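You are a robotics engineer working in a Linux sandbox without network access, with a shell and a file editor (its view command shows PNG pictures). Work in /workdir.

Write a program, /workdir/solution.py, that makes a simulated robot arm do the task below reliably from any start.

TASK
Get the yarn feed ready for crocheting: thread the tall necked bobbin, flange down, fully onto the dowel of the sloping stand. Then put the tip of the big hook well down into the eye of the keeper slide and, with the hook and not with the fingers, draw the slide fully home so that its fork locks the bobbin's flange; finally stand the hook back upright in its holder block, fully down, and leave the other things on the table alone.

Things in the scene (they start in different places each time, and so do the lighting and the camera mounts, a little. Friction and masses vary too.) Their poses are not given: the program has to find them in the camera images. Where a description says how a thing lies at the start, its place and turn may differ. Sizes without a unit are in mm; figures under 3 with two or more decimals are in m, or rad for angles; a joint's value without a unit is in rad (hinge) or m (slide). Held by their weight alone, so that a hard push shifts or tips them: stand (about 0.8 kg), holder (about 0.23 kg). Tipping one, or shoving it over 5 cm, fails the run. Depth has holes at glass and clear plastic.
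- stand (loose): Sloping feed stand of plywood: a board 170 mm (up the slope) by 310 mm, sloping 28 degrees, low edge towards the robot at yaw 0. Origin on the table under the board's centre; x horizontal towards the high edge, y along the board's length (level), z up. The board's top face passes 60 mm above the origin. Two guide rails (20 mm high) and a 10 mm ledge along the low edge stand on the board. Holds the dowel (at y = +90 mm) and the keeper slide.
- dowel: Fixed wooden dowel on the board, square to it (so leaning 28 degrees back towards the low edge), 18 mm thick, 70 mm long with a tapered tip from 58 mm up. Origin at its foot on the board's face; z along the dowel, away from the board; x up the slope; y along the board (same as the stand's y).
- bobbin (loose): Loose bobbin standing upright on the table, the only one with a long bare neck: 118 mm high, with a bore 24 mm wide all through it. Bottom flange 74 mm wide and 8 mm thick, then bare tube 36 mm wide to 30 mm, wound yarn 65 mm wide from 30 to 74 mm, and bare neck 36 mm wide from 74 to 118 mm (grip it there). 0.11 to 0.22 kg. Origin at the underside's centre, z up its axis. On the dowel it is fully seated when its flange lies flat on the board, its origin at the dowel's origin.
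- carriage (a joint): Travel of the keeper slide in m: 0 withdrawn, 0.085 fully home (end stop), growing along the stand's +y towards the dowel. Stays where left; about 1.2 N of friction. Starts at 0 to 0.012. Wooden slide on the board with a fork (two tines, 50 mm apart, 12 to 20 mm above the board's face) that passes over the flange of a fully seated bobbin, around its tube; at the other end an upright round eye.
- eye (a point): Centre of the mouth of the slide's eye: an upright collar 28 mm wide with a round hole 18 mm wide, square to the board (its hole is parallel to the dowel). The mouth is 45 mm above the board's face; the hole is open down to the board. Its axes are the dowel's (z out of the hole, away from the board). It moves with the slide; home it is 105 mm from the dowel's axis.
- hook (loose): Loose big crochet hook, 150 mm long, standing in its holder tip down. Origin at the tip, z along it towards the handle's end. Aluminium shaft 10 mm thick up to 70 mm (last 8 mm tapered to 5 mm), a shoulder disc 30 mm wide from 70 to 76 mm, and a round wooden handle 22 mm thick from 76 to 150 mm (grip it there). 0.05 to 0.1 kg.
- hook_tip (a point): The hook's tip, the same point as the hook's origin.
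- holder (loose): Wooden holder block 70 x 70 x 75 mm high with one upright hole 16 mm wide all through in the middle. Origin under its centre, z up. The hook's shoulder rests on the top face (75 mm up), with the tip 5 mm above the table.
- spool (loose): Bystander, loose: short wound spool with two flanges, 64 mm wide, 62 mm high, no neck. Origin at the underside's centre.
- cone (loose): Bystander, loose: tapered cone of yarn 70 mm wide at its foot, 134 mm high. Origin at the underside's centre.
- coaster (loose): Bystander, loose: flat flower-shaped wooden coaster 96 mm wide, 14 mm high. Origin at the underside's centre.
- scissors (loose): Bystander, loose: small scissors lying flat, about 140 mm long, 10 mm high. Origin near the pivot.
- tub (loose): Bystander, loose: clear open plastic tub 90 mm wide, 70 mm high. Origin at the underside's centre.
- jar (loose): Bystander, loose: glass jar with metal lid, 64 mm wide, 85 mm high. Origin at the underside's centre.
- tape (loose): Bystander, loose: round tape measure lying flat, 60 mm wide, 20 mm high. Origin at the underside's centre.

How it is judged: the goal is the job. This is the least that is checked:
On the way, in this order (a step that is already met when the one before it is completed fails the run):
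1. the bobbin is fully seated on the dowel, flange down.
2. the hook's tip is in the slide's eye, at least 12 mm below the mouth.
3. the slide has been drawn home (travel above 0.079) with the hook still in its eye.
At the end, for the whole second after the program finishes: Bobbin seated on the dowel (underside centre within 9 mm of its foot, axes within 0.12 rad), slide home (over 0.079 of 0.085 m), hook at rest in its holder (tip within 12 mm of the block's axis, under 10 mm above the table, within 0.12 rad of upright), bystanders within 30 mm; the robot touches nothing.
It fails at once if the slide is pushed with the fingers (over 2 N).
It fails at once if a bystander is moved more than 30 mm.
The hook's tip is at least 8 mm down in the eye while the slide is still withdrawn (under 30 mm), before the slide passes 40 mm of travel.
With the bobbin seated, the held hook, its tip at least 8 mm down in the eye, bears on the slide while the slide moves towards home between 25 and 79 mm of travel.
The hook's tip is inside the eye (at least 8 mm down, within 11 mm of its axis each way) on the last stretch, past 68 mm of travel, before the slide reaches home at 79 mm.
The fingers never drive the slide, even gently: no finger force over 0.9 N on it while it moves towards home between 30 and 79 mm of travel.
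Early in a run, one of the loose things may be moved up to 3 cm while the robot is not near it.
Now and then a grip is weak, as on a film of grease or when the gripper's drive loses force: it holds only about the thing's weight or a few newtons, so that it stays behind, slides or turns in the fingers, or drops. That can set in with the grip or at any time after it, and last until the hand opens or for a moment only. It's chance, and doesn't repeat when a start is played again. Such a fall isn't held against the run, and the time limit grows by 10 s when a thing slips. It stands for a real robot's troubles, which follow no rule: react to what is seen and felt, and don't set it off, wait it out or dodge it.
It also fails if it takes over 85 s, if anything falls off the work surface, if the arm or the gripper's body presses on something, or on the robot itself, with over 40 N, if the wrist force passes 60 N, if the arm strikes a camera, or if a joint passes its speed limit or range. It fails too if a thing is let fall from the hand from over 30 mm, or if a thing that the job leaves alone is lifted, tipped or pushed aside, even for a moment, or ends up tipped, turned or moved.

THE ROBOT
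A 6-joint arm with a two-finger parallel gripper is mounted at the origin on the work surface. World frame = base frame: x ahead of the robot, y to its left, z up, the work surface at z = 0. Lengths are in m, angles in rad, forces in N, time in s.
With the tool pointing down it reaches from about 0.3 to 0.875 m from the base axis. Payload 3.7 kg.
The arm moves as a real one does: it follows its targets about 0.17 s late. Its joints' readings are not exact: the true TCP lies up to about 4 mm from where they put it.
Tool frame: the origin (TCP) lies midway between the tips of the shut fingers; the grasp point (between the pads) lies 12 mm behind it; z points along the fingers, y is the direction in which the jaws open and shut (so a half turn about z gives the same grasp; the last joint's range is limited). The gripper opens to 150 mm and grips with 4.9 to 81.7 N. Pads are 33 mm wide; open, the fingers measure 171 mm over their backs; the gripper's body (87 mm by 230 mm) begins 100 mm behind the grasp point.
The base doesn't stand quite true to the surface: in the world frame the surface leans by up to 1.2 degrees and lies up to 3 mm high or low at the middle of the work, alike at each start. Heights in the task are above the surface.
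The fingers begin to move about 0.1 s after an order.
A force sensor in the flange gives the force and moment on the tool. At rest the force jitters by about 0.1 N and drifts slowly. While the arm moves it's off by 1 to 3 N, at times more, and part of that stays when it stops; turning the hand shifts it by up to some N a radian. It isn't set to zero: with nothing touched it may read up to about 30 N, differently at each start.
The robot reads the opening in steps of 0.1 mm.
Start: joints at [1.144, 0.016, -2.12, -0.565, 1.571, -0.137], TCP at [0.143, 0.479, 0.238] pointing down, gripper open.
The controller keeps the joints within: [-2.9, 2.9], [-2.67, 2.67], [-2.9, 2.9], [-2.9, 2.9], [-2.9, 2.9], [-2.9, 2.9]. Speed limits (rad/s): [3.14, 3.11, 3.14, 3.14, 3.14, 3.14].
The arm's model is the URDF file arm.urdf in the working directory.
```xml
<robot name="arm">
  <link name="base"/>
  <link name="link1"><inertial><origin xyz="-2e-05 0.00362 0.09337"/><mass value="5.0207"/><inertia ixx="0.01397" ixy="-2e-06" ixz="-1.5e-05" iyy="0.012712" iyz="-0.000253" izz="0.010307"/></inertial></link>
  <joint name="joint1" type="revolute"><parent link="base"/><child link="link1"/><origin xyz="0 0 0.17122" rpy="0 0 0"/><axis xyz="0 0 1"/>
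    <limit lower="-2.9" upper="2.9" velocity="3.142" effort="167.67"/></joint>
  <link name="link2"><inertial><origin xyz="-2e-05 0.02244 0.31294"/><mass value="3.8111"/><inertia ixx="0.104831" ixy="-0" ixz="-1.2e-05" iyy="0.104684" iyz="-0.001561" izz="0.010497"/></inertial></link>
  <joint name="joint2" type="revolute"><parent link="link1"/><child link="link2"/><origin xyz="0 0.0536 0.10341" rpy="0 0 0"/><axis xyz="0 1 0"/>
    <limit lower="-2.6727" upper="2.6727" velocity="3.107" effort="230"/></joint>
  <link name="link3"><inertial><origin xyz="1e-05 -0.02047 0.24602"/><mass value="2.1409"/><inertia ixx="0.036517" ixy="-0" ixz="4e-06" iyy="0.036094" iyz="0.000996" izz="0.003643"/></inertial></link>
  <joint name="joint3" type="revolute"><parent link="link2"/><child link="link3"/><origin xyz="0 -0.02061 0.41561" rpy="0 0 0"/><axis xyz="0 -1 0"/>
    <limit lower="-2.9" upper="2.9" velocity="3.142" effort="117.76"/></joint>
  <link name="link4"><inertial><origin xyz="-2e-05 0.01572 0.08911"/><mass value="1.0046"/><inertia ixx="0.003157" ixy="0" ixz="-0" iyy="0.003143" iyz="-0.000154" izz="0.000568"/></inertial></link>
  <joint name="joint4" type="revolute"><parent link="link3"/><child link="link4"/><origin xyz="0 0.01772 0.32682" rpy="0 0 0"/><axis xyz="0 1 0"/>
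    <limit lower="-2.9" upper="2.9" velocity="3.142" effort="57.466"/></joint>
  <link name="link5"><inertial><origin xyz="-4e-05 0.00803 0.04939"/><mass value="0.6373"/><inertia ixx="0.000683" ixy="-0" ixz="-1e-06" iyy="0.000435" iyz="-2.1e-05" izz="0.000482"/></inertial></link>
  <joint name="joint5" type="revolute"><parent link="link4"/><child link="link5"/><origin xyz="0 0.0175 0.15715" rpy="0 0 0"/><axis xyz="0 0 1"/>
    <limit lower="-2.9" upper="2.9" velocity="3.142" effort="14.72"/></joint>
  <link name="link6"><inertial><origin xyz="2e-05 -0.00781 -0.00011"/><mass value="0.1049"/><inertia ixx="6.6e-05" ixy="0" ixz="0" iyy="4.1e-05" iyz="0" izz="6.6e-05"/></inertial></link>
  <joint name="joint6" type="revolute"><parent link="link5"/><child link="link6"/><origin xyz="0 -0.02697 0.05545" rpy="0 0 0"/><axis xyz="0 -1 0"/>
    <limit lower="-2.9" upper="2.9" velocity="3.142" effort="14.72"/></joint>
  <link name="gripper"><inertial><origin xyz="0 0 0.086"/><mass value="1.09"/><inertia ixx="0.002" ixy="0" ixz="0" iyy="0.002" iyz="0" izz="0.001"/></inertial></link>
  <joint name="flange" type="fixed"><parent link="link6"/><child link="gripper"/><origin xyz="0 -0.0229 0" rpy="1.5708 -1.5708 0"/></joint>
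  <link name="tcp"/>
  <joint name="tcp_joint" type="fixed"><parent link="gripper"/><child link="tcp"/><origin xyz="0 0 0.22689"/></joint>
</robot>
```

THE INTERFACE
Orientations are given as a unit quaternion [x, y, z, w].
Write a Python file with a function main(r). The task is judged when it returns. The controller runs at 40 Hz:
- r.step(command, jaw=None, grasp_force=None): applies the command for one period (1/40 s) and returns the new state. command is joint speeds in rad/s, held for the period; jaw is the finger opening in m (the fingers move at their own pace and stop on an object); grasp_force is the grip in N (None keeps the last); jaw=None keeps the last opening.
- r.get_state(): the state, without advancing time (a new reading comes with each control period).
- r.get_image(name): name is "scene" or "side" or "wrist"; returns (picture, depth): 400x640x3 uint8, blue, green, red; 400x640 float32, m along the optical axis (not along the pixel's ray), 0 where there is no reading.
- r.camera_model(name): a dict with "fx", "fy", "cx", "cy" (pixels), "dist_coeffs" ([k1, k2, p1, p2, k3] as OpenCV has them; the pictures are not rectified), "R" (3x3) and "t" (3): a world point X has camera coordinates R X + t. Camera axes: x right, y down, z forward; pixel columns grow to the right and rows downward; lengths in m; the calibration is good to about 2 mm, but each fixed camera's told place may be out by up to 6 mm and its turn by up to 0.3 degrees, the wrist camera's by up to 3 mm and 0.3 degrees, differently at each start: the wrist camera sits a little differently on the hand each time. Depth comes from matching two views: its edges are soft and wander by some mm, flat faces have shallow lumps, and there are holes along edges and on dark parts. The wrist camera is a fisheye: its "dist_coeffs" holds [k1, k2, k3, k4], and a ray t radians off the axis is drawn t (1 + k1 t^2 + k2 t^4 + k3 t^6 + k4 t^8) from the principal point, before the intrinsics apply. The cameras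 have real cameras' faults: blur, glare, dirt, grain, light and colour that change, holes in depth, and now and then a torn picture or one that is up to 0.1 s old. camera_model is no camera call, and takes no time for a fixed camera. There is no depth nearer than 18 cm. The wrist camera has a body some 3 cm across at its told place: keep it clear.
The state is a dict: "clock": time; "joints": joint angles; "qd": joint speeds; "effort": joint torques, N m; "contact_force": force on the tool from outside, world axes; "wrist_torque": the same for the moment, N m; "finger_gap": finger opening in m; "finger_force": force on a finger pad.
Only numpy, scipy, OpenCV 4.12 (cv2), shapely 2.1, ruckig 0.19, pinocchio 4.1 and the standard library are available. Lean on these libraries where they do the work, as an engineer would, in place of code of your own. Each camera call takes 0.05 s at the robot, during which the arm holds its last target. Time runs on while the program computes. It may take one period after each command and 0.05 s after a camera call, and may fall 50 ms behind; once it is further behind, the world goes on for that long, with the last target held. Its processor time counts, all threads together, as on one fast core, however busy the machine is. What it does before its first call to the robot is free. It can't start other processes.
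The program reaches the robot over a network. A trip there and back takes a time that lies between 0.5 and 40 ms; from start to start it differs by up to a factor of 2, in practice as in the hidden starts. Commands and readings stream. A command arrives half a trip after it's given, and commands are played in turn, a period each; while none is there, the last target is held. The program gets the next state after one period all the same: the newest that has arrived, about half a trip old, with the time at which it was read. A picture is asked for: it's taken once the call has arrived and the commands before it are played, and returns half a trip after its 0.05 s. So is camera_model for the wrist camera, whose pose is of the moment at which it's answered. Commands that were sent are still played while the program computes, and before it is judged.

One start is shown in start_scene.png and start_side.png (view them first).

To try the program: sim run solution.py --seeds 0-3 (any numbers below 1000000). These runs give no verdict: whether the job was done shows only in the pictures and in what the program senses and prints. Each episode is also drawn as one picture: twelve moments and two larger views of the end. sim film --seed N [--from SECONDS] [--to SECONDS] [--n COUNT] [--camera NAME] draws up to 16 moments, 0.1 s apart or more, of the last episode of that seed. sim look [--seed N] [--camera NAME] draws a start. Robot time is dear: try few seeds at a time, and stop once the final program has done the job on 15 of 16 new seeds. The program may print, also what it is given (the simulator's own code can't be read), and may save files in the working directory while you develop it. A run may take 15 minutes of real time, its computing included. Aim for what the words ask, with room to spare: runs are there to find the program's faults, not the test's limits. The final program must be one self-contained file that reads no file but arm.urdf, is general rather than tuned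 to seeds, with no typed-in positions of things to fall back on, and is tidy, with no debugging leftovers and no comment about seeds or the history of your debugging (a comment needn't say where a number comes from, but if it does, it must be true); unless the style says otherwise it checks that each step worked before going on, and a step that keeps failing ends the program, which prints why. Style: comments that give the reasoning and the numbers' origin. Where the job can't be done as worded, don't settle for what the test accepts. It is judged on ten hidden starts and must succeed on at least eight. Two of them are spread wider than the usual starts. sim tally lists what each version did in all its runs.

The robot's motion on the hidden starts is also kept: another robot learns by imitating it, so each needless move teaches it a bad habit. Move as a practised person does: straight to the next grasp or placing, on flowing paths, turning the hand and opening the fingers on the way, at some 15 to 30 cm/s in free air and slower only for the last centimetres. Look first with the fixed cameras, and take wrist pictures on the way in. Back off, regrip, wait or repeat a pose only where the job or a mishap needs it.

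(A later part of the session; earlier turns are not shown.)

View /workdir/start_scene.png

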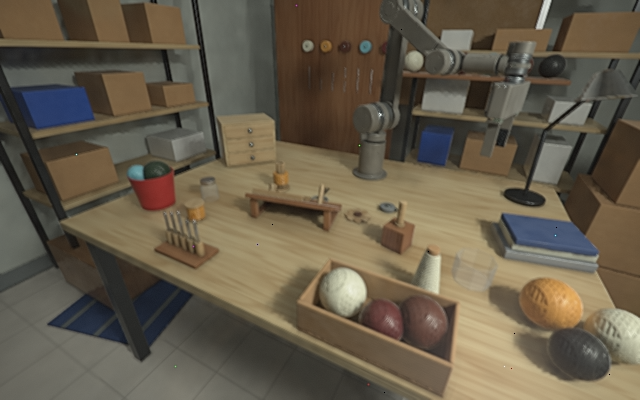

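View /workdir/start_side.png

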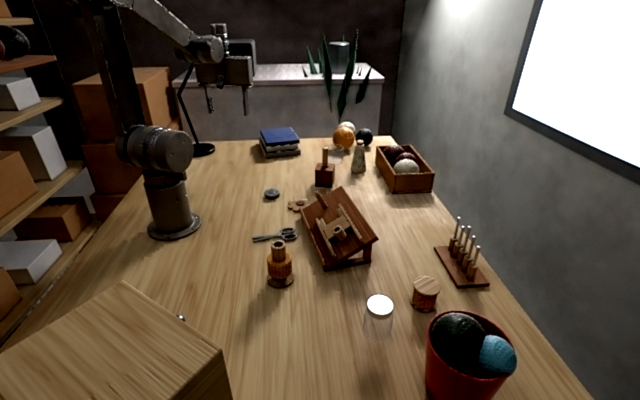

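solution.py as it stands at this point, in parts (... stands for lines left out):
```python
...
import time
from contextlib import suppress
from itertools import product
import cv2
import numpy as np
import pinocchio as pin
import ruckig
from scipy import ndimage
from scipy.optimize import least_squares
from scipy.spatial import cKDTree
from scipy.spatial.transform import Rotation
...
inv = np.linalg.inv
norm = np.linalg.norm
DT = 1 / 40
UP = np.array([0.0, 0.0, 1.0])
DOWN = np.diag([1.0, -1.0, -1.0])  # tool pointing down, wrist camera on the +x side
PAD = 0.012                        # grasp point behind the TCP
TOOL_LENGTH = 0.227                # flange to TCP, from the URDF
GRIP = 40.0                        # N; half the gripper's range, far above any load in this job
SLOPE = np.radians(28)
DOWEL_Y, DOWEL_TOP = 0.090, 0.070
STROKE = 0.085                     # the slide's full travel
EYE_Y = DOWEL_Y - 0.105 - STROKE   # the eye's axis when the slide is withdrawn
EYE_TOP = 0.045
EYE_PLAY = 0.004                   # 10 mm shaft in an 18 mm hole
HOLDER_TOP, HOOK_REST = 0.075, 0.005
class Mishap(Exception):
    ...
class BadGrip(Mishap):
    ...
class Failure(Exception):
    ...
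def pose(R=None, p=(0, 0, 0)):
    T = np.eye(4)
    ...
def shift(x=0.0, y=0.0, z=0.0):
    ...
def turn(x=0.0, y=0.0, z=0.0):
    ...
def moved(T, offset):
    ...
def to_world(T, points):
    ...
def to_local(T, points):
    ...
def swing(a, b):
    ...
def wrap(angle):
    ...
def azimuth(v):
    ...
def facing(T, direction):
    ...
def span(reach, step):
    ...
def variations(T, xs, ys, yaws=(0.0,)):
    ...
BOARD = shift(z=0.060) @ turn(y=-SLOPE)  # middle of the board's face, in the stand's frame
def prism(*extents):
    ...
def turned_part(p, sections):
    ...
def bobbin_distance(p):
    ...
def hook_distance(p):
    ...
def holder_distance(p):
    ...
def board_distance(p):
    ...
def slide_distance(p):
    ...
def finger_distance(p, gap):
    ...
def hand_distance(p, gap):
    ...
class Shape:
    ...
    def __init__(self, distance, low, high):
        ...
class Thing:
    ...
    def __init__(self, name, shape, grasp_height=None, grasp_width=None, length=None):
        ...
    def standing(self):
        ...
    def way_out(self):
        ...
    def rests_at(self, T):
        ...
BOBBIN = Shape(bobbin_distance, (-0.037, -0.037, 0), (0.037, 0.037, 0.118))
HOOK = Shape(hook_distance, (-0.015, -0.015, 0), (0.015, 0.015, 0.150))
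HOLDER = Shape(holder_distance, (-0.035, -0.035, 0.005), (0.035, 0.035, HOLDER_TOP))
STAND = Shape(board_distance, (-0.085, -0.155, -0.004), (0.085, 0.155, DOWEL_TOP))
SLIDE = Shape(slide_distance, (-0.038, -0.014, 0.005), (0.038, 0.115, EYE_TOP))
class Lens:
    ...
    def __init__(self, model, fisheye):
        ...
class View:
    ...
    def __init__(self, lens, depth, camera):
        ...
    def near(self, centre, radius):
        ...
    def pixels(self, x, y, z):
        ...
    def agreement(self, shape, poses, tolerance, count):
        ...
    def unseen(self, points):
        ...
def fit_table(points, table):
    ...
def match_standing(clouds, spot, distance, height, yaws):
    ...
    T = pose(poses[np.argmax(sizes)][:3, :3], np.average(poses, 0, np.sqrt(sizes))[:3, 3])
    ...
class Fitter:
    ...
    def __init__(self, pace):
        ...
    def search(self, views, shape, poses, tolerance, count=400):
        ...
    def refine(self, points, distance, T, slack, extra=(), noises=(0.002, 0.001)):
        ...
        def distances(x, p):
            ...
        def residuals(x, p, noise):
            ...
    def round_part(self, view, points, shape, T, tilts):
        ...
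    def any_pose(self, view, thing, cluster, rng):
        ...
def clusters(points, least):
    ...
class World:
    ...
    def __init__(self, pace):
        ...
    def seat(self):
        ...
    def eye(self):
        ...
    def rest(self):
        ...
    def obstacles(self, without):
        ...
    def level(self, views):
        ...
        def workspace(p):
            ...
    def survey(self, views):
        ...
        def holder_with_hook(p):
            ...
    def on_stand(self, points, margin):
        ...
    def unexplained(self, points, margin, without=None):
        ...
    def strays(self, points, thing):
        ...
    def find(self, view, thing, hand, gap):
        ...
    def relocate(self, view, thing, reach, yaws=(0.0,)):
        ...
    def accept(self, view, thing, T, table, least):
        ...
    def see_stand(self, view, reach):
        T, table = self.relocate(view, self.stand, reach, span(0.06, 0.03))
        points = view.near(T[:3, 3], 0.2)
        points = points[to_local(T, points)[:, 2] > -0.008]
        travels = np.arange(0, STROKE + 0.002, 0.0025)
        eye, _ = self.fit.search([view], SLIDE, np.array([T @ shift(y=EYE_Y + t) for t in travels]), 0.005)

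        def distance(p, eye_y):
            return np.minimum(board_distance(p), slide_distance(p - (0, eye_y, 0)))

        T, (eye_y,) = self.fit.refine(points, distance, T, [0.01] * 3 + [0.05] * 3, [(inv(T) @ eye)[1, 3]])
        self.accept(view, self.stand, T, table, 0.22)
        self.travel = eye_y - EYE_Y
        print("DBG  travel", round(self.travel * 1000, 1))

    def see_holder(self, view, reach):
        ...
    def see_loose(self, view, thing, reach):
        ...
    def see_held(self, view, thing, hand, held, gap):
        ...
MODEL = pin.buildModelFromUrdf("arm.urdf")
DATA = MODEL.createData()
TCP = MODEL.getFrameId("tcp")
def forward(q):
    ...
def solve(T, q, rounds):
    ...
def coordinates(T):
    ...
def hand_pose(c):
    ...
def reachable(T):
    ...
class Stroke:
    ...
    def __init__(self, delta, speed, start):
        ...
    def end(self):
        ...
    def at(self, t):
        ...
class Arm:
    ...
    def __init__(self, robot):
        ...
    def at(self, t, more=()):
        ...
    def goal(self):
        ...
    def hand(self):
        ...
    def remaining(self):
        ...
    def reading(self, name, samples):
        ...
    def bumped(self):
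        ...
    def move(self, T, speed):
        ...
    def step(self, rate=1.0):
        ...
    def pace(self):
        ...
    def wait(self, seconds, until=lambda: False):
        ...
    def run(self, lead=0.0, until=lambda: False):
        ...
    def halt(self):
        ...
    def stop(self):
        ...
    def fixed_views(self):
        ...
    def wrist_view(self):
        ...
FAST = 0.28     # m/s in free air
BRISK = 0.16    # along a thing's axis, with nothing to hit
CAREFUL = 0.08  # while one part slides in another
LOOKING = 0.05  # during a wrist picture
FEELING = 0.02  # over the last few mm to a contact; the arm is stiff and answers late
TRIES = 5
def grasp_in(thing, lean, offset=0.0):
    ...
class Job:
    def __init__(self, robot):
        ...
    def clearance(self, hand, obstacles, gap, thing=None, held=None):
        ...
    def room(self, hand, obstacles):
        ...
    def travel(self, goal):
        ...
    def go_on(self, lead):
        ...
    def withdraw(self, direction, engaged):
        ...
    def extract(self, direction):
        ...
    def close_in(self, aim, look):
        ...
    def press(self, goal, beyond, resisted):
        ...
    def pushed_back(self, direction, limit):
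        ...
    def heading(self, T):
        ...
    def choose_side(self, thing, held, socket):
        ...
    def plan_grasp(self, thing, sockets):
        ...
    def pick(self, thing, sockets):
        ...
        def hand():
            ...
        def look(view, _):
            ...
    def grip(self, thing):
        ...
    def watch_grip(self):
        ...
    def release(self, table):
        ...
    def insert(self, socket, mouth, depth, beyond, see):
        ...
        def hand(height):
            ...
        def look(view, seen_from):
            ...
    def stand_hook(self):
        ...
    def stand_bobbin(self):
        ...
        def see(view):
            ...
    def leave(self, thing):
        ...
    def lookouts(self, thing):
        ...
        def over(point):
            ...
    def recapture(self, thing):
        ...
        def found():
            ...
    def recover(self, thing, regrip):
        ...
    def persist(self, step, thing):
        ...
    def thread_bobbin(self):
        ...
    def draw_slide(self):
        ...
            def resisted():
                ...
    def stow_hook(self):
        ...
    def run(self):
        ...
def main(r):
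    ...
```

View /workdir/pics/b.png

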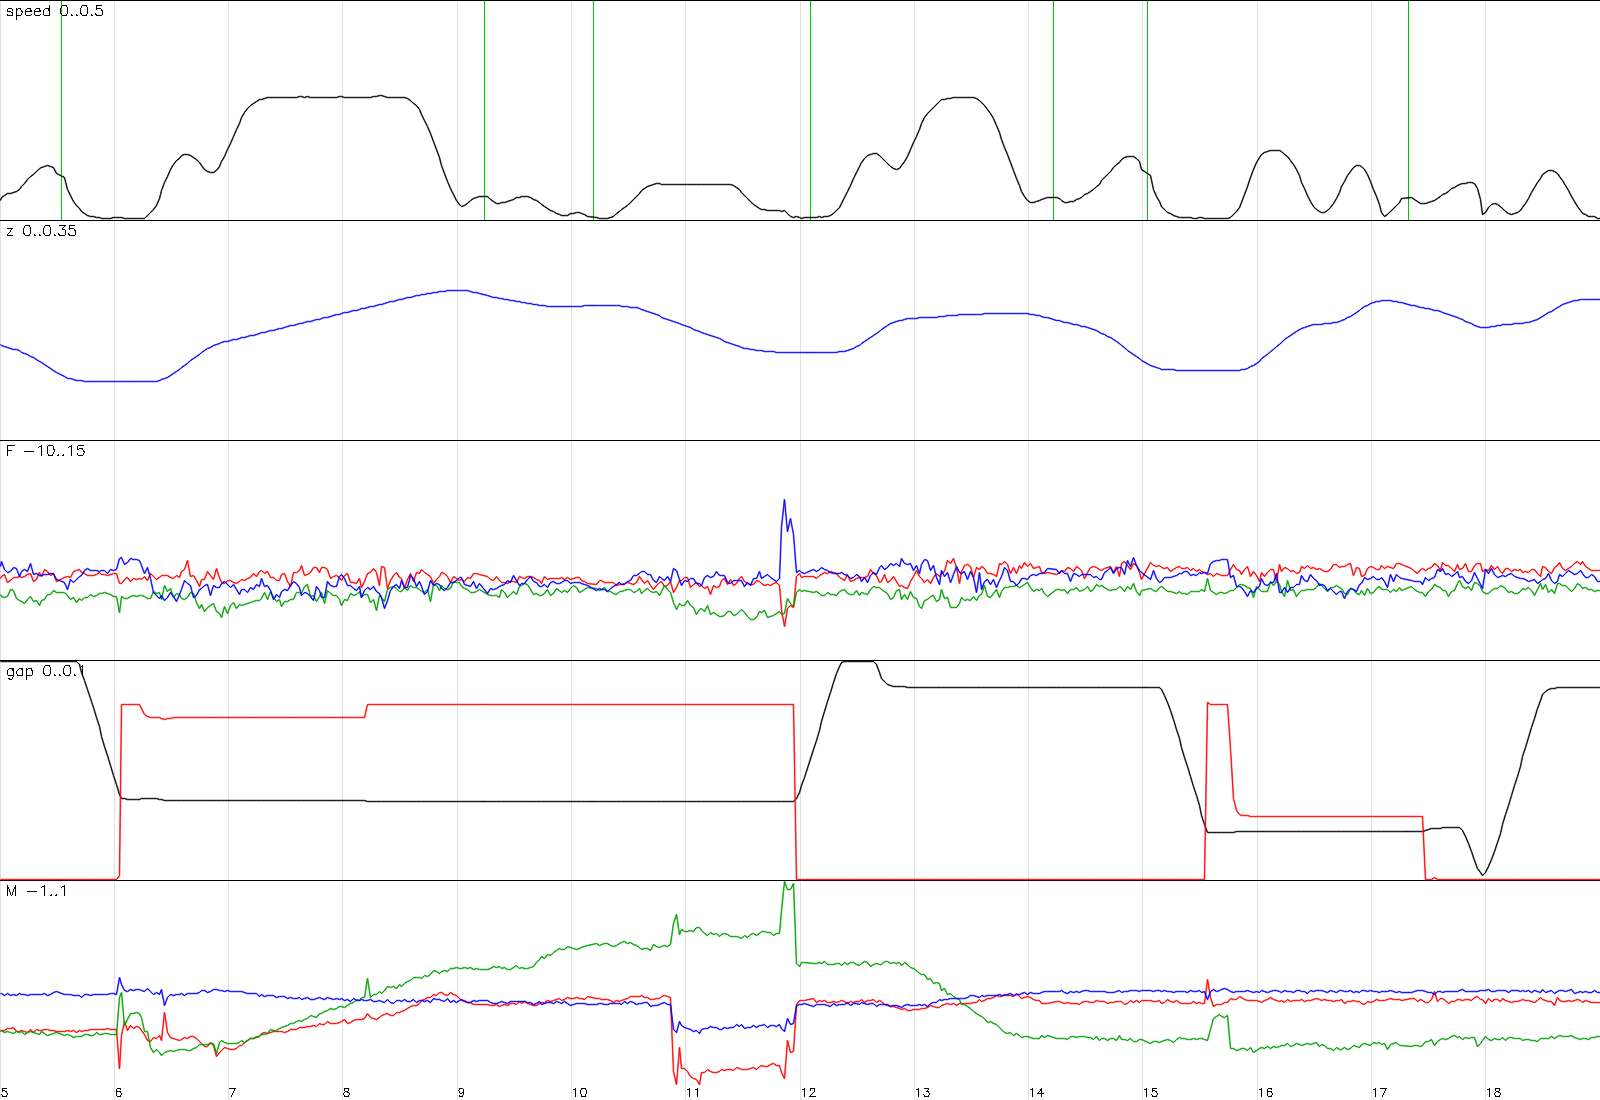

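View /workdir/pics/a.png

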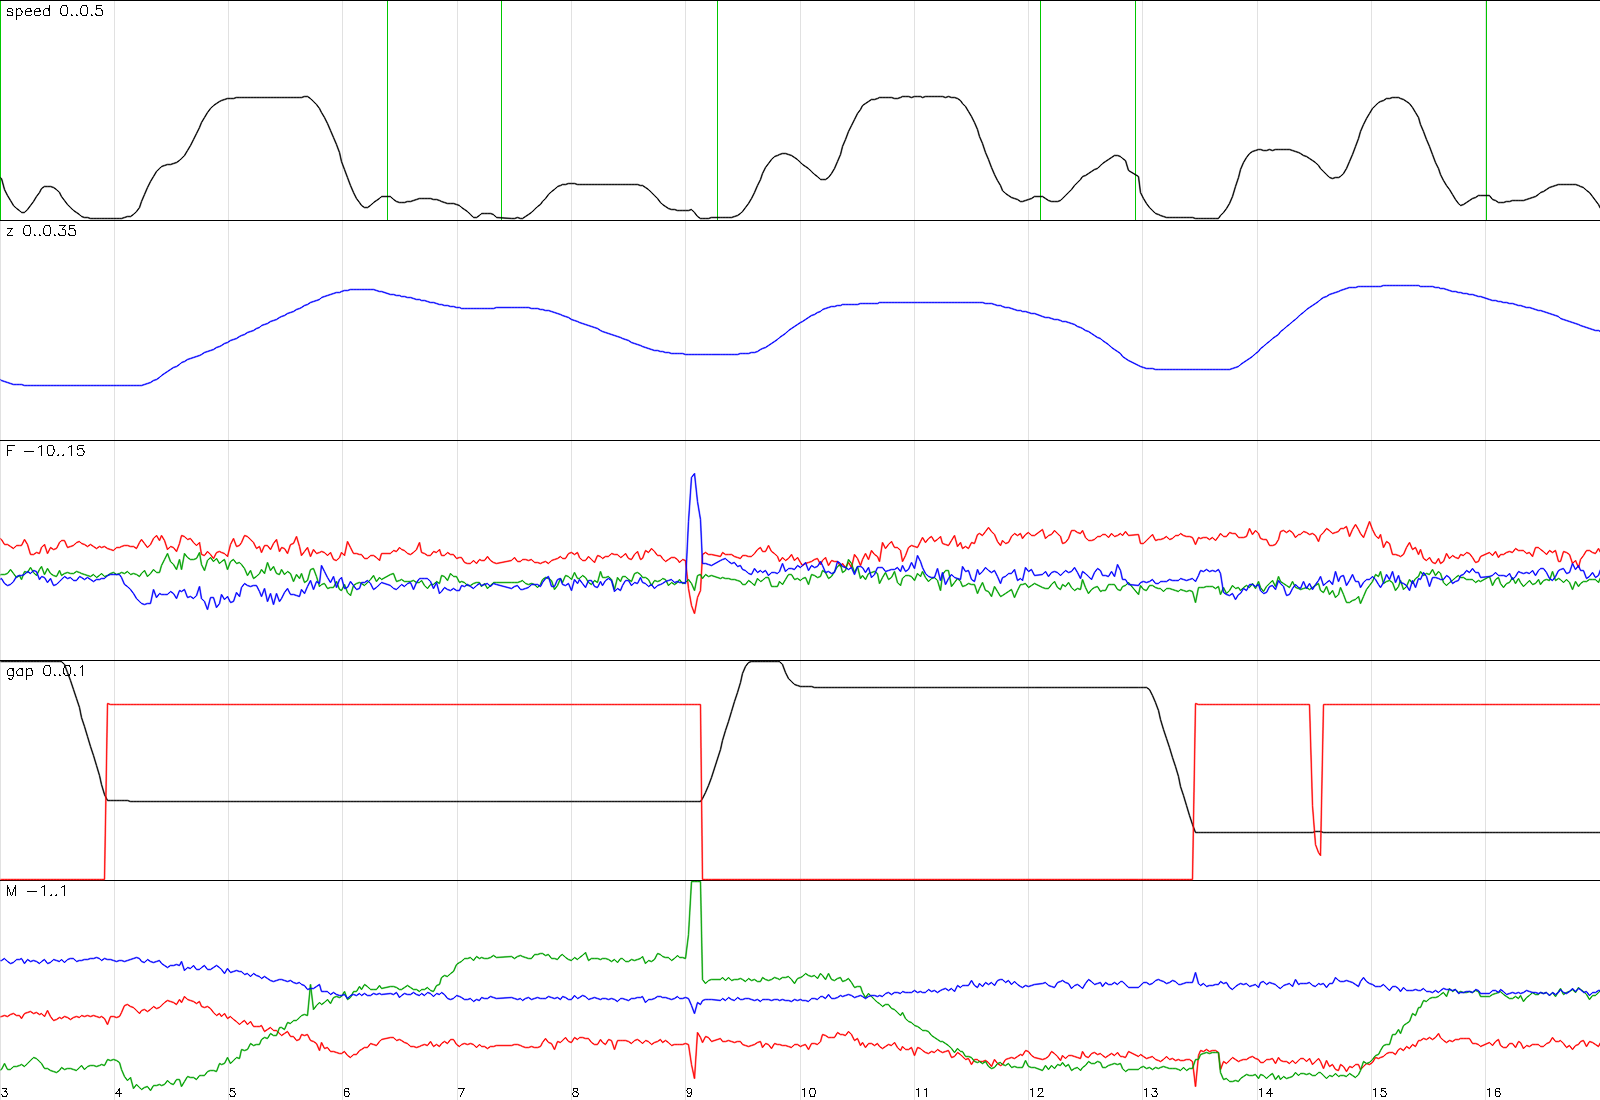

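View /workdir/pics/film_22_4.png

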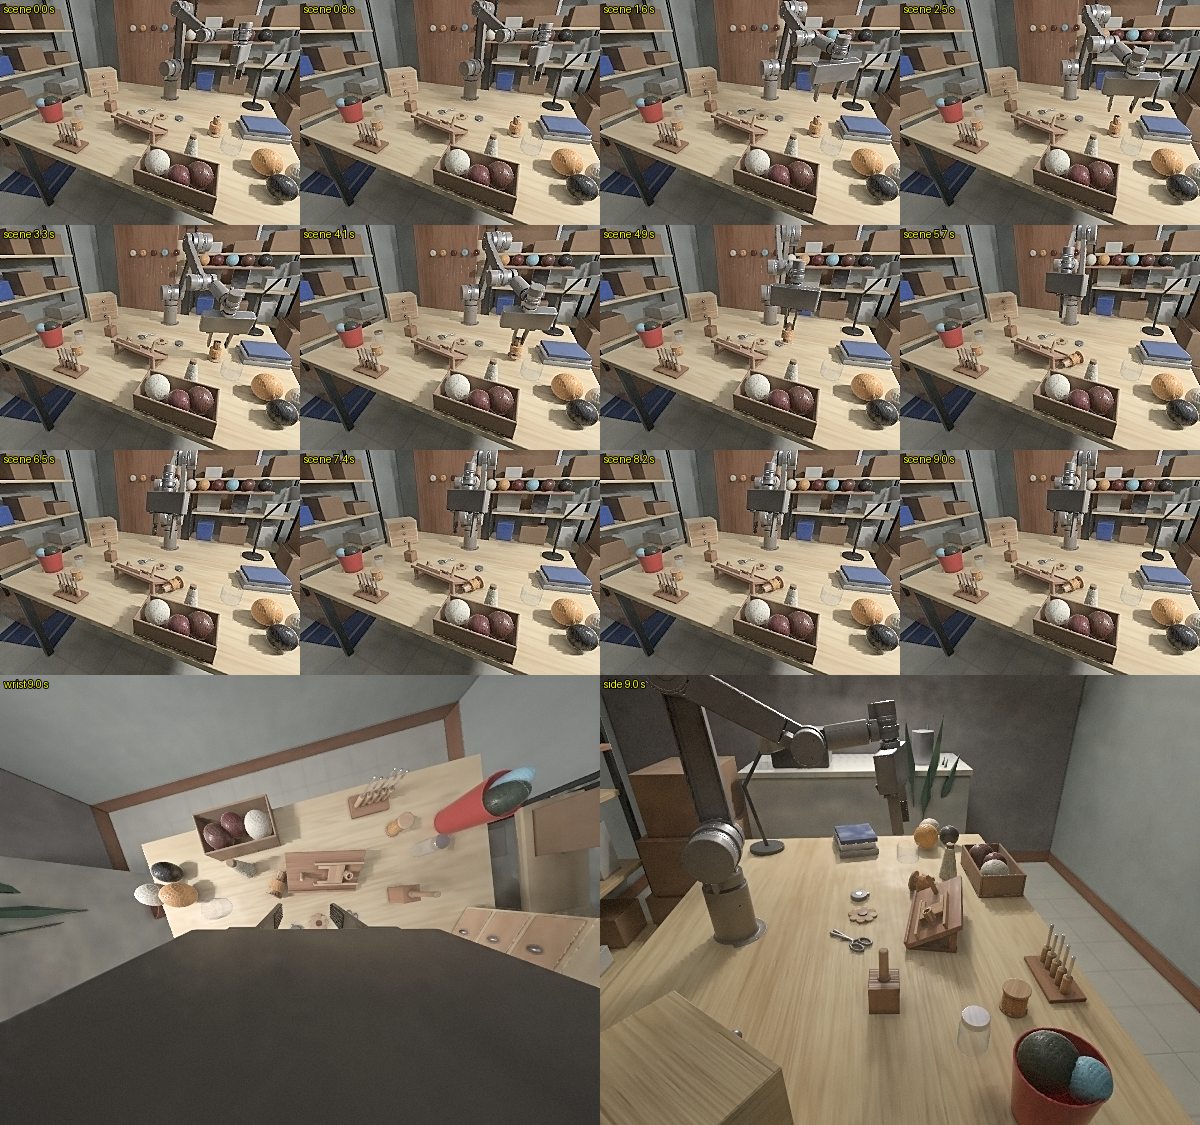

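```bash
cd /workdir; cat > dev/t5.py <<'E'
import sys; sys.path.insert(0,'.')
from solution import *
import pickle,glob,io,contextlib
np.set_printoptions(precision=1,suppress=True,linewidth=220,legacy='1.25')
def dense(distance,low,high,n):
    p=np.random.default_rng(0).uniform(low,high,(n,3));p=p[abs(distance(p))<.001]
    nn=np.stack([distance(p+e)-distance(p-e) for e in np.eye(3)*1e-4],1)/2e-4;p-=nn*distance(p)[:,None];g=abs(norm(nn,axis=1)-1)<.01
    s=Shape.__new__(Shape);s.points,s.normals=p[g].astype('f4'),nn[g].astype('f4');return s
E=dense(board_distance,(-.087,-.157,-.003),(.087,.157,.072),2000000)
x,y,z=E.points.T
parts={'end+':y>.147,'end-':y<-.145,'rail':(abs(y-.04)<.008)&(z>.003)&(abs(x)<.05),'dow':(z>.003)&(abs(y-.09)<.02)&(abs(x)<.02)}
parts['all']=np.any(list(parts.values()),0)
S={}
for k,m in parts.items(): s=Shape.__new__(Shape);s.points,s.normals=E.points[m],E.normals[m];S[k]=s
print({k:len(s.points) for k,s in S.items()})
for f in sorted(glob.glob('data/run_2151*'))+['data/run_2152269998.pkl']:
    d=pickle.load(open(f,'rb'));log=d['log'];print(f)
    L={n:Lens(d['models'][n],n=='wrist') for n in('scene','side','wrist')}
    mount=inv(forward(log[0][2]['joints']))@L['wrist'].pose
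    w=World(lambda:0)
    with contextlib.redirect_stdout(io.StringIO()): w.survey([View(L[p[0]],p[1][1],L[p[0]].pose) for p in d['pics'][:2]])
    for p in d['pics'][2:]:
        H=forward(p[2]['joints']);v=View(L['wrist'],p[1][1],H@mount)
        try:
            with contextlib.redirect_stdout(io.StringIO()): w.see_stand(v,.042)
        except Mishap as e: continue
        ys=span(.006,.0005);G=np.array([w.stand.pose@shift(y=a) for a in ys]);o={}
        for k,s in S.items():
            sc=ndimage.gaussian_filter1d(v.agreement(s,G,.003,9999),1.5,mode='nearest');o[k]=round(ys[sc.argmax()]*1e3,1)
        print('  t%.1f'%p[2]['clock'],to_local(w.stand.pose,H[:3,3])*1e3,'travel %.1f'%(w.travel*1e3),'scan %.1f'%(w.travel*1e3-o['all']),o)
E
python3 dev/t5.py
```

```text
{'end+': 2036, 'end-': 3060, 'rail': 881, 'dow': 3113, 'all': 9090}
data/run_2151289735.pkl
  t4.8 [ -32.9 -426.7  129.7] travel 2.5 scan 1.5 {'end+': -6.0, 'end-': 1.5, 'rail': -6.0, 'dow': 2.5, 'all': 1.0}
  t5.6 [ -54.2 -424.6   80.9] travel 4.7 scan 3.2 {'end+': -6.0, 'end-': 2.0, 'rail': -6.0, 'dow': 1.0, 'all': 1.5}
  t9.3 [ -5.5  89.9 202.6] travel 4.7 scan 2.7 {'end+': -3.0, 'end-': 6.0, 'rail': -6.0, 'dow': -1.0, 'all': 2.0}
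  t11.3 [-3.3 89.6 88.8] travel 4.8 scan 3.3 {'end+': -2.0, 'end-': 6.0, 'rail': -6.0, 'dow': -6.0, 'all': 1.5}
  t17.9 [ -0.9 -96.5 190.4] travel 4.2 scan 1.2 {'end+': -6.0, 'end-': 6.0, 'rail': -6.0, 'dow': -6.0, 'all': 3.0}
  t20.6 [ -5.5 -10.5 126.2] travel 85.7 scan 82.2 {'end+': -4.5, 'end-': 6.0, 'rail': -3.5, 'dow': -6.0, 'all': 3.5}
data/run_2151291484.pkl
  t6.4 [  3.6  83.8 194.2] travel 11.1 scan 7.6 {'end+': -3.0, 'end-': 6.0, 'rail': -6.0, 'dow': 3.0, 'all': 3.5}
  t8.4 [-4.2 88.9 88.5] travel 12.2 scan 9.7 {'end+': -2.5, 'end-': 6.0, 'rail': -6.0, 'dow': -6.0, 'all': 2.5}
  t11.4 [ -65.  -385.8  188.2] travel 9.4 scan 8.9 {'end+': -6.0, 'end-': 1.0, 'rail': -6.0, 'dow': -6.0, 'all': 0.5}
  t12.2 [ -96.7 -376.2  128.4] travel 11.0 scan 10.5 {'end+': -6.0, 'end-': 1.0, 'rail': -6.0, 'dow': -6.0, 'all': 0.5}
  t15.4 [ -2.8 -92.1 191.6] travel 9.9 scan 7.9 {'end+': -6.0, 'end-': 6.0, 'rail': -4.5, 'dow': -6.0, 'all': 2.0}
  t18.0 [ -4.1 -13.6 126.1] travel 82.7 scan 82.2 {'end+': -6.0, 'end-': 5.5, 'rail': -6.0, 'dow': -6.0, 'all': 0.5}
  t20.6 [ -50.8 -377.6  211.1] travel 86.2 scan 85.7 {'end+': -6.0, 'end-': 1.5, 'rail': -6.0, 'dow': -6.0, 'all': 0.5}
  t23.1 [ -91.8 -380.2  135.8] travel 86.5 scan 86.0 {'end+': -6.0, 'end-': 1.0, 'rail': -5.0, 'dow': -6.0, 'all': 0.5}
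data/run_2151291896.pkl
  t4.0 [-114.  -160.6  172.7] travel 12.6 scan 12.6 {'end+': -6.0, 'end-': 3.0, 'rail': -6.0, 'dow': 0.0, 'all': 0.0}
  t4.8 [-145.9 -162.8  128.5] travel 13.7 scan 13.2 {'end+': -6.0, 'end-': 2.0, 'rail': -2.5, 'dow': 3.0, 'all': 0.5}
  t8.0 [ -4.2  91.1 198.3] travel 13.2 scan 9.2 {'end+': -3.5, 'end-': 6.0, 'rail': -6.0, 'dow': -0.5, 'all': 4.0}
  t10.0 [-2.6 90.3 88.2] travel 12.8 scan 11.3 {'end+': -2.5, 'end-': 6.0, 'rail': -5.5, 'dow': -6.0, 'all': 1.5}
  t18.1 [ -1.1 -88.7 191.4] travel 12.2 scan 9.2 {'end+': -6.0, 'end-': 6.0, 'rail': -6.0, 'dow': -6.0, 'all': 3.0}
  t20.7 [ -4.6  -8.7 126.9] travel 85.9 scan 82.4 {'end+': -5.0, 'end-': 6.0, 'rail': -4.5, 'dow': -6.0, 'all': 3.5}
data/run_2151292021.pkl
  t6.4 [  4.3  92.2 200.3] travel 1.8 scan 0.8 {'end+': -2.0, 'end-': 6.0, 'rail': -6.0, 'dow': -1.5, 'all': 1.0}
  t7.4 [ -1.4  89.5 173.7] travel 1.5 scan -3.0 {'end+': -2.0, 'end-': 6.0, 'rail': -6.0, 'dow': -6.0, 'all': 4.5}
  t9.3 [-1.3 91.8 89.5] travel 1.8 scan -1.7 {'end+': -3.5, 'end-': 6.0, 'rail': 1.0, 'dow': -6.0, 'all': 3.5}
  t12.1 [  95.2 -256.9  111.4] travel 1.2 scan 1.2 {'end+': -6.0, 'end-': 1.0, 'rail': -3.0, 'dow': -6.0, 'all': 0.0}
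  t12.9 [  56.9 -251.8   47.4] travel 9.0 scan 3.0 {'end+': -6.0, 'end-': 6.0, 'rail': 3.0, 'dow': -1.0, 'all': 6.0}
  t16.0 [ -0.6 -77.9 192.4] travel 23.4 scan 23.9 {'end+': 1.0, 'end-': -6.0, 'rail': -6.0, 'dow': -0.5, 'all': -0.5}
  t18.7 [ -6.   -9.3 131.6] travel 85.5 scan 81.5 {'end+': -6.0, 'end-': 6.0, 'rail': -6.0, 'dow': -6.0, 'all': 4.0}
  t21.3 [ 105.1 -259.9  133.7] travel 85.7 scan 85.2 {'end+': -6.0, 'end-': 1.0, 'rail': -6.0, 'dow': -6.0, 'all': 0.5}
  t23.9 [  63.5 -260.2   57.2] travel 84.9 scan 84.9 {'end+': -6.0, 'end-': 1.0, 'rail': -6.0, 'dow': -6.0, 'all': 0.0}
data/run_2151600730.pkl
  t4.1 [-119.9 -221.4  172.8] travel 8.5 scan 8.5 {'end+': -6.0, 'end-': 0.5, 'rail': -5.5, 'dow': 0.5, 'all': 0.0}
  t5.0 [-151.2 -203.3  132.3] travel 8.6 scan 8.6 {'end+': -6.0, 'end-': 1.0, 'rail': -5.0, 'dow': 0.5, 'all': 0.0}
  t8.2 [ -5.8  93.7 199.5] travel 10.6 scan 8.1 {'end+': -6.0, 'end-': 6.0, 'rail': -6.0, 'dow': 0.5, 'all': 2.5}
  t10.2 [-1.1 90.1 88.6] travel 9.9 scan 7.4 {'end+': -3.5, 'end-': 6.0, 'rail': -6.0, 'dow': -6.0, 'all': 2.5}
  t12.3 [  4.7 254.7 151.6] travel 9.3 scan 11.3 {'end+': -2.5, 'end-': -6.0, 'rail': -1.5, 'dow': 6.0, 'all': -2.0}
  t16.9 [ -1.1 -92.4 191.8] travel 9.5 scan 6.5 {'end+': -6.0, 'end-': 6.0, 'rail': -3.0, 'dow': -6.0, 'all': 3.0}
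  t19.6 [ -4.3  -9.7 125.8] travel 85.1 scan 83.1 {'end+': -5.0, 'end-': 6.0, 'rail': -4.5, 'dow': -6.0, 'all': 2.0}
  t22.3 [ 20.4 247.  172.8] travel 85.0 scan 86.5 {'end+': -2.0, 'end-': 5.0, 'rail': -1.0, 'dow': 6.0, 'all': -1.5}
data/run_2151625138.pkl
  t2.5 [-15.1 358.1 132.6] travel 12.5 scan 13.0 {'end+': -1.5, 'end-': -6.0, 'rail': -6.0, 'dow': 0.0, 'all': -0.5}
  t6.2 [ 21.   78.8 198.3] travel 7.5 scan 3.0 {'end+': -6.0, 'end-': 6.0, 'rail': -4.5, 'dow': -6.0, 'all': 4.5}
  t7.1 [ -4.1  86.5 174. ] travel 7.0 scan 3.0 {'end+': -2.5, 'end-': 6.0, 'rail': -6.0, 'dow': -6.0, 'all': 4.0}
  t9.0 [-4.1 88.  89. ] travel 6.2 scan 4.2 {'end+': -2.0, 'end-': 6.0, 'rail': -6.0, 'dow': -6.0, 'all': 2.0}
  t11.9 [ 102.8 -297.3  109. ] travel 6.4 scan 6.4 {'end+': -6.0, 'end-': 1.5, 'rail': -6.0, 'dow': -6.0, 'all': 0.0}
  t12.8 [  61.7 -297.6   43.9] travel 5.5 scan 5.0 {'end+': -6.0, 'end-': 1.5, 'rail': -4.5, 'dow': -6.0, 'all': 0.5}
  t15.8 [ -0.2 -95.7 190.3] travel 6.7 scan 4.2 {'end+': -6.0, 'end-': 6.0, 'rail': -6.0, 'dow': -6.0, 'all': 2.5}
  t18.4 [ -4.7 -11.8 125.4] travel 86.5 scan 81.5 {'end+': -5.0, 'end-': 6.0, 'rail': -2.5, 'dow': -6.0, 'all': 5.0}
  t20.8 [ 106.6 -301.4  125.5] travel 84.5 scan 83.5 {'end+': -6.0, 'end-': 2.0, 'rail': -6.0, 'dow': -6.0, 'all': 1.0}
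  t23.3 [  66.  -302.4   50. ] travel 85.1 scan 84.6 {'end+': -6.0, 'end-': 1.0, 'rail': -6.0, 'dow': -6.0, 'all': 0.5}
data/run_2152269998.pkl
  t4.8 [ -31.6 -425.5  129.5] travel 3.9 scan 2.4 {'end+': -6.0, 'end-': 3.0, 'rail': -5.5, 'dow': 2.0, 'all': 1.5}
  t5.5 [ -54.9 -424.6   80.3] travel 3.1 scan 2.6 {'end+': -6.0, 'end-': 0.5, 'rail': -6.0, 'dow': 1.5, 'all': 0.5}
  t9.2 [ -6.1  90.2 202.7] travel 4.5 scan 3.5 {'end+': -3.0, 'end-': 6.0, 'rail': -2.0, 'dow': -1.0, 'all': 1.0}
  t10.2 [  1.   87.  176.4] travel 2.3 scan -0.7 {'end+': -4.5, 'end-': 6.0, 'rail': -6.0, 'dow': -6.0, 'all': 3.0}
  t12.1 [ 1.4 92.6 91.8] travel 4.9 scan 1.9 {'end+': -3.0, 'end-': 6.0, 'rail': -0.5, 'dow': -6.0, 'all': 3.0}
  t25.1 [ -0.7 -98.4 191.2] travel 3.7 scan 1.7 {'end+': -6.0, 'end-': 6.0, 'rail': -5.5, 'dow': -6.0, 'all': 2.0}
  t27.9 [ -5.2  -8.6 126.1] travel 87.8 scan 81.8 {'end+': -3.5, 'end-': 6.0, 'rail': -6.0, 'dow': -6.0, 'all': 6.0}
```

```bash
cd /workdir; python3 - <<'E'
s=open('solution.py').read()
def rep(a,b,n=1):
    global s
    assert s.count(a)>=1,a
    s=s.replace(a,b)
rep('''        points = view.near(T[:3, 3], 0.2)
        points = points[to_local(T, points)[:, 2] > -0.008]
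''','''        points = view.near(T[:3, 3], 0.24)
        local = to_local(T, points)
        points = points[(local[:, 2] > -0.008) & (abs(local[:, 0]) < 0.095)]
        T, _ = self.fit.refine(points, board_distance, T, [0.01, 0.002, 0.01] + [0.05] * 3, noises=(0.002,))

        # Along its length the board looks much alike, and the search favours places where less of
        # it is hidden. Where most of the seen points fit has no such bias; ties go to the old place.
        local = to_local(T, points[::1 + len(points) // 4000])
        ys = span(reach, 0.002)
        misfit = [np.minimum(abs(board_distance(local - (0, y, 0))), 0.004).mean() + 1e-4 * abs(y) for y in
                  ys + to_local(T, self.stand.pose[:3, 3])[1]]
        T = T @ shift(y=ys[np.argmin(misfit)] + to_local(T, self.stand.pose[:3, 3])[1])
'''.replace('''        ys = span(reach, 0.002)
        misfit = [np.minimum(abs(board_distance(local - (0, y, 0))), 0.004).mean() + 1e-4 * abs(y) for y in
                  ys + to_local(T, self.stand.pose[:3, 3])[1]]
        T = T @ shift(y=ys[np.argmin(misfit)] + to_local(T, self.stand.pose[:3, 3])[1])
''','''        old = to_local(T, self.stand.pose[:3, 3])[1]

        def misfit(y):
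            self.fit.pace()
            return np.minimum(abs(board_distance(local - (0, y, 0))), 0.004).mean() + 3e-4 * abs(y - old)

        T = T @ shift(y=min(old + span(reach, 0.002), key=misfit))
'''))
rep("self.accept(view, self.stand, T, table, 0.22)","self.accept(view, self.stand, T, table, 0.25)")
open('solution.py','w').write(s)
E
cat > dev/t6.py <<'E'
import sys; sys.path.insert(0,'.')
from solution import *
import pickle,glob,io,contextlib,copy
np.set_printoptions(precision=1,suppress=True,linewidth=220,legacy='1.25')
rng=np.random.default_rng(1)
for f in sorted(glob.glob('data/run_2151*'))+['data/run_2152269998.pkl']:
    d=pickle.load(open(f,'rb'));log=d['log'];print(f)
    L={n:Lens(d['models'][n],n=='wrist') for n in('scene','side','wrist')}
    mount=inv(forward(log[0][2]['joints']))@L['wrist'].pose
    w=World(lambda:0)
    with contextlib.redirect_stdout(io.StringIO()): w.survey([View(L[p[0]],p[1][1],L[p[0]].pose) for p in d['pics'][:2]])
    views=[(p,View(L['wrist'],p[1][1],forward(p[2]['joints'])@mount)) for p in d['pics'][2:]]
    with contextlib.redirect_stdout(io.StringIO()): w.see_stand(views[2][1],.042)
    ref=w.stand.pose
    for p,v in views:
        o=[];t=time.process_time()
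        for k in range(5):
            w.stand.pose=moved(ref@inv(BOARD)@turn(z=rng.uniform(-.06,.06))@BOARD,np.r_[rng.uniform(-.03,.03,2),0]);tb=w.stand.table
            try:
                with contextlib.redirect_stdout(io.StringIO()): w.see_stand(v,.042)
                o.append('%.1f,%.1f/%.1f'%(*to_local(ref,w.seat()[:3,3]-ref[:3,1]*.09)[:2]*1e3,w.travel*1e3))
            except Mishap as e: o.append('-')
            w.stand.table=tb
        if set(o)!={'-'}: print('  t%.1f'%p[2]['clock'],to_local(ref,forward(p[2]['joints'])[:3,3])*1e3,*o,'%.3fs'%((time.process_time()-t)/5),sep='  ')
E
OMP_NUM_THREADS=1 python3 dev/t6.py
```

```text
data/run_2151289735.pkl
  t4.8  [ -38.6 -423.5  130.6]  -2.9,3.8/2.7  -2.8,3.9/2.7  -3.0,3.5/3.0  -2.9,3.7/2.7  -2.9,3.8/2.7  0.060s
  t5.6  [ -61.9 -421.8   78.2]  -4.0,3.3/4.7  -4.1,3.3/4.7  -4.0,3.2/4.8  -4.1,3.2/4.8  -4.0,3.2/4.6  0.059s
  t9.3  [ -5.4  89.8 202.6]  0.0,-0.1/4.3  0.0,-0.3/4.5  -0.0,0.0/4.4  0.1,0.2/4.3  0.2,0.7/3.6  0.059s
  t11.3  [-1.2 89.5 91.7]  2.0,-0.3/4.8  2.1,-0.3/4.8  2.1,-0.5/5.0  2.1,-0.2/4.9  2.1,-0.2/4.6  0.056s
  t17.9  [ -3.3 -94.9 190.6]  -1.4,2.0/3.8  -1.4,1.3/4.3  -1.4,0.9/4.6  -1.3,1.5/4.1  -1.5,1.4/4.3  0.060s
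  t20.6  [ -5.6  -8.3 129.2]  0.1,1.7/85.8  -0.2,4.6/82.9  -0.1,2.2/85.4  0.0,2.0/85.3  -0.1,1.8/85.8  0.058s
data/run_2151291484.pkl
  t6.4  [  3.9  84.1 194.2]  -0.0,0.2/11.3  0.1,0.0/11.5  0.0,0.0/11.3  -0.1,-0.3/11.7  -0.0,0.0/11.2  0.057s
  t8.4  [-1.3 88.9 91.7]  2.2,-0.4/12.8  2.2,-1.0/13.2  2.2,-0.9/12.9  2.3,-1.3/13.4  2.2,-0.5/12.5  0.052s
  t11.4  [ -68.3 -382.6  188.6]  -0.2,3.6/9.3  -0.3,3.6/9.3  -0.4,3.6/9.3  -0.4,3.5/9.3  -0.2,3.6/9.3  0.056s
  t12.2  [-101.4 -372.3  125.5]  -1.2,3.9/10.9  -1.0,3.9/10.9  -1.0,4.2/10.8  -1.3,4.0/10.7  -1.0,4.0/10.7  0.050s
  t15.4  [ -3.  -89.2 191.4]  -0.1,2.6/10.1  -0.3,1.8/10.6  -0.3,2.2/10.0  -0.1,2.4/10.3  -0.3,2.2/10.1  0.054s
  t18.0  [ -3.5  -8.9 128.8]  1.0,2.5/84.9  1.0,3.1/84.1  1.2,2.7/84.6  1.0,3.9/83.3  0.9,3.4/83.8  0.051s
  t20.6  [ -54.5 -373.4  211.3]  -0.3,4.6/86.6  -0.3,5.1/85.9  -0.4,4.9/86.2  -0.4,4.5/86.5  -0.3,5.0/86.0  0.057s
  t23.1  [ -91.4 -375.4  144. ]  5.2,4.6/86.6  5.2,4.5/86.7  5.2,4.5/86.7  5.2,4.8/86.5  5.2,4.5/86.7  0.059s
data/run_2151291896.pkl
  t4.0  [-115.5 -159.1  173.1]  -1.2,2.1/12.8  -1.1,2.1/12.6  -1.2,1.6/13.2  -1.2,1.9/12.9  -1.3,1.6/13.1  0.055s
  t4.8  [-149.9 -160.2  125.5]  -2.7,3.4/13.1  -2.9,3.2/13.4  -2.9,3.2/13.3  -2.8,3.3/13.5  -2.9,3.2/13.5  0.050s
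  t8.0  [ -4.4  90.7 198.2]  0.2,-0.0/13.1  -0.0,-0.1/13.0  -0.1,0.0/13.1  -0.0,-0.2/13.1  -0.1,-0.6/13.7  0.055s
  t10.0  [-1.4 90.  90.7]  1.4,-0.2/12.6  1.3,-0.1/12.5  1.4,-0.2/13.0  1.4,-0.3/12.9  1.4,-0.8/13.4  0.058s
  t18.1  [ -3.  -87.3 191.7]  -1.5,1.7/11.5  -1.6,2.0/11.7  -1.5,1.6/11.3  -1.4,1.0/12.8  -1.6,2.0/11.7  0.056s
  t20.7  [ -5.2  -7.4 129.6]  -0.6,1.0/85.7  -0.5,1.2/85.6  -0.6,0.8/85.8  -0.6,2.0/84.9  -0.7,1.1/85.7  0.056s
data/run_2151292021.pkl
  t6.4  [  4.1  92.4 200.3]  0.0,0.2/1.8  0.2,0.2/2.2  0.2,0.2/2.0  0.1,0.2/1.9  0.2,0.3/1.9  0.056s
  t7.4  [ -0.9  90.3 176.8]  0.3,0.7/1.6  0.6,0.8/1.5  0.6,0.9/1.5  0.3,0.3/2.0  0.5,0.9/1.3  0.059s
  t9.3  [ 0.1 93.2 92.5]  1.7,0.7/2.1  1.6,0.7/2.1  1.6,0.6/2.2  1.6,0.5/2.3  1.6,1.5/1.2  0.054s
  t12.1  [  91.7 -255.5  111.4]  -2.1,2.5/1.2  -2.1,2.0/1.6  -2.3,2.6/1.1  -2.1,2.6/1.1  -2.2,2.5/1.3  0.055s
  t12.9  [  51.3 -256.4   44.3]  -3.8,2.6/2.3  -3.8,2.6/2.4  -3.9,2.7/2.3  -3.8,2.6/2.4  -3.8,2.7/2.2  0.061s
  t16.0  [ -2.3 -98.1 191.9]  -1.2,4.5/-0.9  -1.2,4.7/-0.9  -1.0,4.2/-0.6  -1.0,3.8/-0.2  -1.1,3.7/-0.1  0.059s
  t18.7  [ -6.   -7.1 134.2]  0.4,1.8/85.5  0.2,2.0/85.8  0.4,2.2/85.2  0.3,1.8/86.0  0.3,1.9/85.6  0.057s
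  t21.3  [ 100.8 -256.1  135.1]  -2.4,4.2/85.4  -2.5,4.1/85.6  -2.5,4.5/85.4  -2.5,4.2/85.5  -2.5,4.3/85.4  0.049s
  t23.9  [  65.  -256.7   67.3]  3.0,3.6/85.1  3.1,3.6/85.3  3.1,3.7/85.2  3.1,3.6/85.3  3.1,3.8/85.1  0.054s
data/run_2151600730.pkl
  t4.1  [-122.9 -218.   173.5]  -3.0,4.1/8.7  -2.8,4.0/8.7  -2.9,4.1/8.8  -2.8,4.2/8.7  -2.9,4.1/8.6  0.056s
  t5.0  [-156.1 -198.6  130.9]  -4.6,4.9/8.8  -4.5,4.9/8.8  -4.8,5.0/8.7  -4.8,5.1/8.5  -4.5,4.9/8.8  0.054s
  t8.2  [ -6.   93.4 199.3]  -0.1,0.3/10.0  -0.1,0.4/9.9  -0.1,0.4/9.9  -0.1,0.2/9.9  -0.1,0.3/10.0  0.052s
  t10.2  [-1.1 90.4 91.6]  -0.2,0.5/9.6  -0.2,0.4/9.7  -0.1,0.5/9.6  -0.2,0.3/9.8  -0.2,0.3/9.9  0.054s
  t16.9  [ -3.  -90.7 191.9]  -1.7,2.1/9.1  -1.6,2.2/8.7  -1.9,1.7/9.2  -1.8,2.0/8.9  -1.7,1.7/9.4  0.054s
  t19.6  [ -4.8  -6.5 128.8]  -0.7,4.1/83.4  -0.7,1.7/86.2  -0.7,2.4/85.7  -0.8,2.7/85.3  -0.7,2.4/85.5  0.052s
  t22.3  [ 21.5 249.3 172.7]  1.2,3.2/84.8  -  -  -  -  0.048s
data/run_2151625138.pkl
  t6.2  [ 21.   79.1 198.3]  -0.0,-0.1/7.9  0.1,1.1/6.7  0.0,0.6/7.1  0.4,1.6/6.1  0.1,1.0/6.7  0.051s
  t7.1  [ -3.   87.5 176.8]  0.8,-0.1/8.5  0.7,1.3/7.1  0.7,1.2/7.2  0.9,1.5/6.8  0.8,1.3/7.0  0.049s
  t9.0  [-2. 89. 92.]  2.2,0.7/6.5  2.2,1.0/6.6  2.3,1.0/6.2  2.2,1.4/5.8  2.2,0.8/6.4  0.054s
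  t11.9  [  97.8 -294.7  111.7]  -1.7,4.2/6.4  -1.8,4.3/6.3  -1.8,4.3/6.3  -1.8,4.3/6.3  -1.7,4.4/6.2  0.053s
  t12.8  [  55.1 -294.4   44.8]  -2.7,4.1/5.5  -2.7,4.0/5.5  -2.7,3.9/5.7  -2.7,3.9/5.7  -2.8,4.0/5.5  0.057s
  t15.8  [ -2.3 -92.6 190.6]  -1.1,3.2/6.8  -1.3,2.9/6.9  -1.1,3.1/7.2  -1.1,3.1/6.9  -1.2,3.0/7.5  0.060s
  t18.4  [ -4.6  -9.9 128.5]  -0.0,3.8/84.5  -0.1,3.3/85.2  0.0,2.3/85.8  -0.1,3.2/85.2  -0.1,4.3/84.0  0.054s
  t20.8  [ 101.  -296.9  129.1]  -1.4,6.4/84.4  -1.2,6.2/84.9  -1.4,6.6/84.4  -1.7,6.2/81.6  -1.4,6.1/85.0  0.052s
  t23.3  [  66.4 -297.5   62.2]  3.7,5.6/85.2  3.8,5.6/85.3  3.7,5.6/85.2  3.7,5.6/85.2  3.7,5.6/85.2  0.050s
data/run_2152269998.pkl
  t4.8  [ -36.5 -423.8  129.7]  -3.4,2.9/3.9  -3.4,2.9/3.8  -3.4,2.8/4.0  -3.4,2.8/4.0  -3.3,3.0/3.7  0.054s
  t5.5  [ -61.3 -422.    78.1]  -4.7,3.2/3.2  -4.7,3.1/3.3  -4.7,3.2/3.2  -4.7,3.2/3.3  -4.7,3.2/3.3  0.060s
  t9.2  [ -6.3  89.9 202.7]  -0.1,-0.7/4.8  -0.0,-0.6/4.3  -0.0,-0.6/4.4  -0.1,-0.7/4.8  -0.2,-0.6/4.9  0.050s
  t10.2  [  1.8  88.4 179.4]  1.4,-0.2/3.6  1.3,-0.9/4.3  1.5,-0.4/3.9  1.3,-1.6/4.9  1.4,-1.4/4.9  0.050s
  t12.1  [ 3.6 93.7 94.2]  2.2,0.9/4.6  2.3,0.6/4.9  2.3,0.8/4.7  2.4,0.4/4.9  2.5,1.1/4.3  0.050s
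  t25.1  [ -3.  -95.4 191.2]  -0.9,2.4/4.1  -1.0,2.7/3.7  -1.1,2.8/3.6  -1.0,2.6/3.8  -1.1,2.2/4.3  0.056s
  t27.9  [ -5.5  -7.3 128.7]  0.0,3.1/85.2  -0.1,3.0/85.8  0.1,2.8/86.1  0.0,1.1/87.5  -0.1,4.1/85.0  0.049s
/workdir/solution.py:581: RuntimeWarning: Mean of empty slice.
  return np.minimum(abs(board_distance(local - (0, y, 0))), 0.004).mean() + 3e-4 * abs(y - old)
numpy/_core/_methods.py:144: RuntimeWarning: invalid value encountered in scalar divide
  ret = ret.dtype.type(ret / rcount)
```

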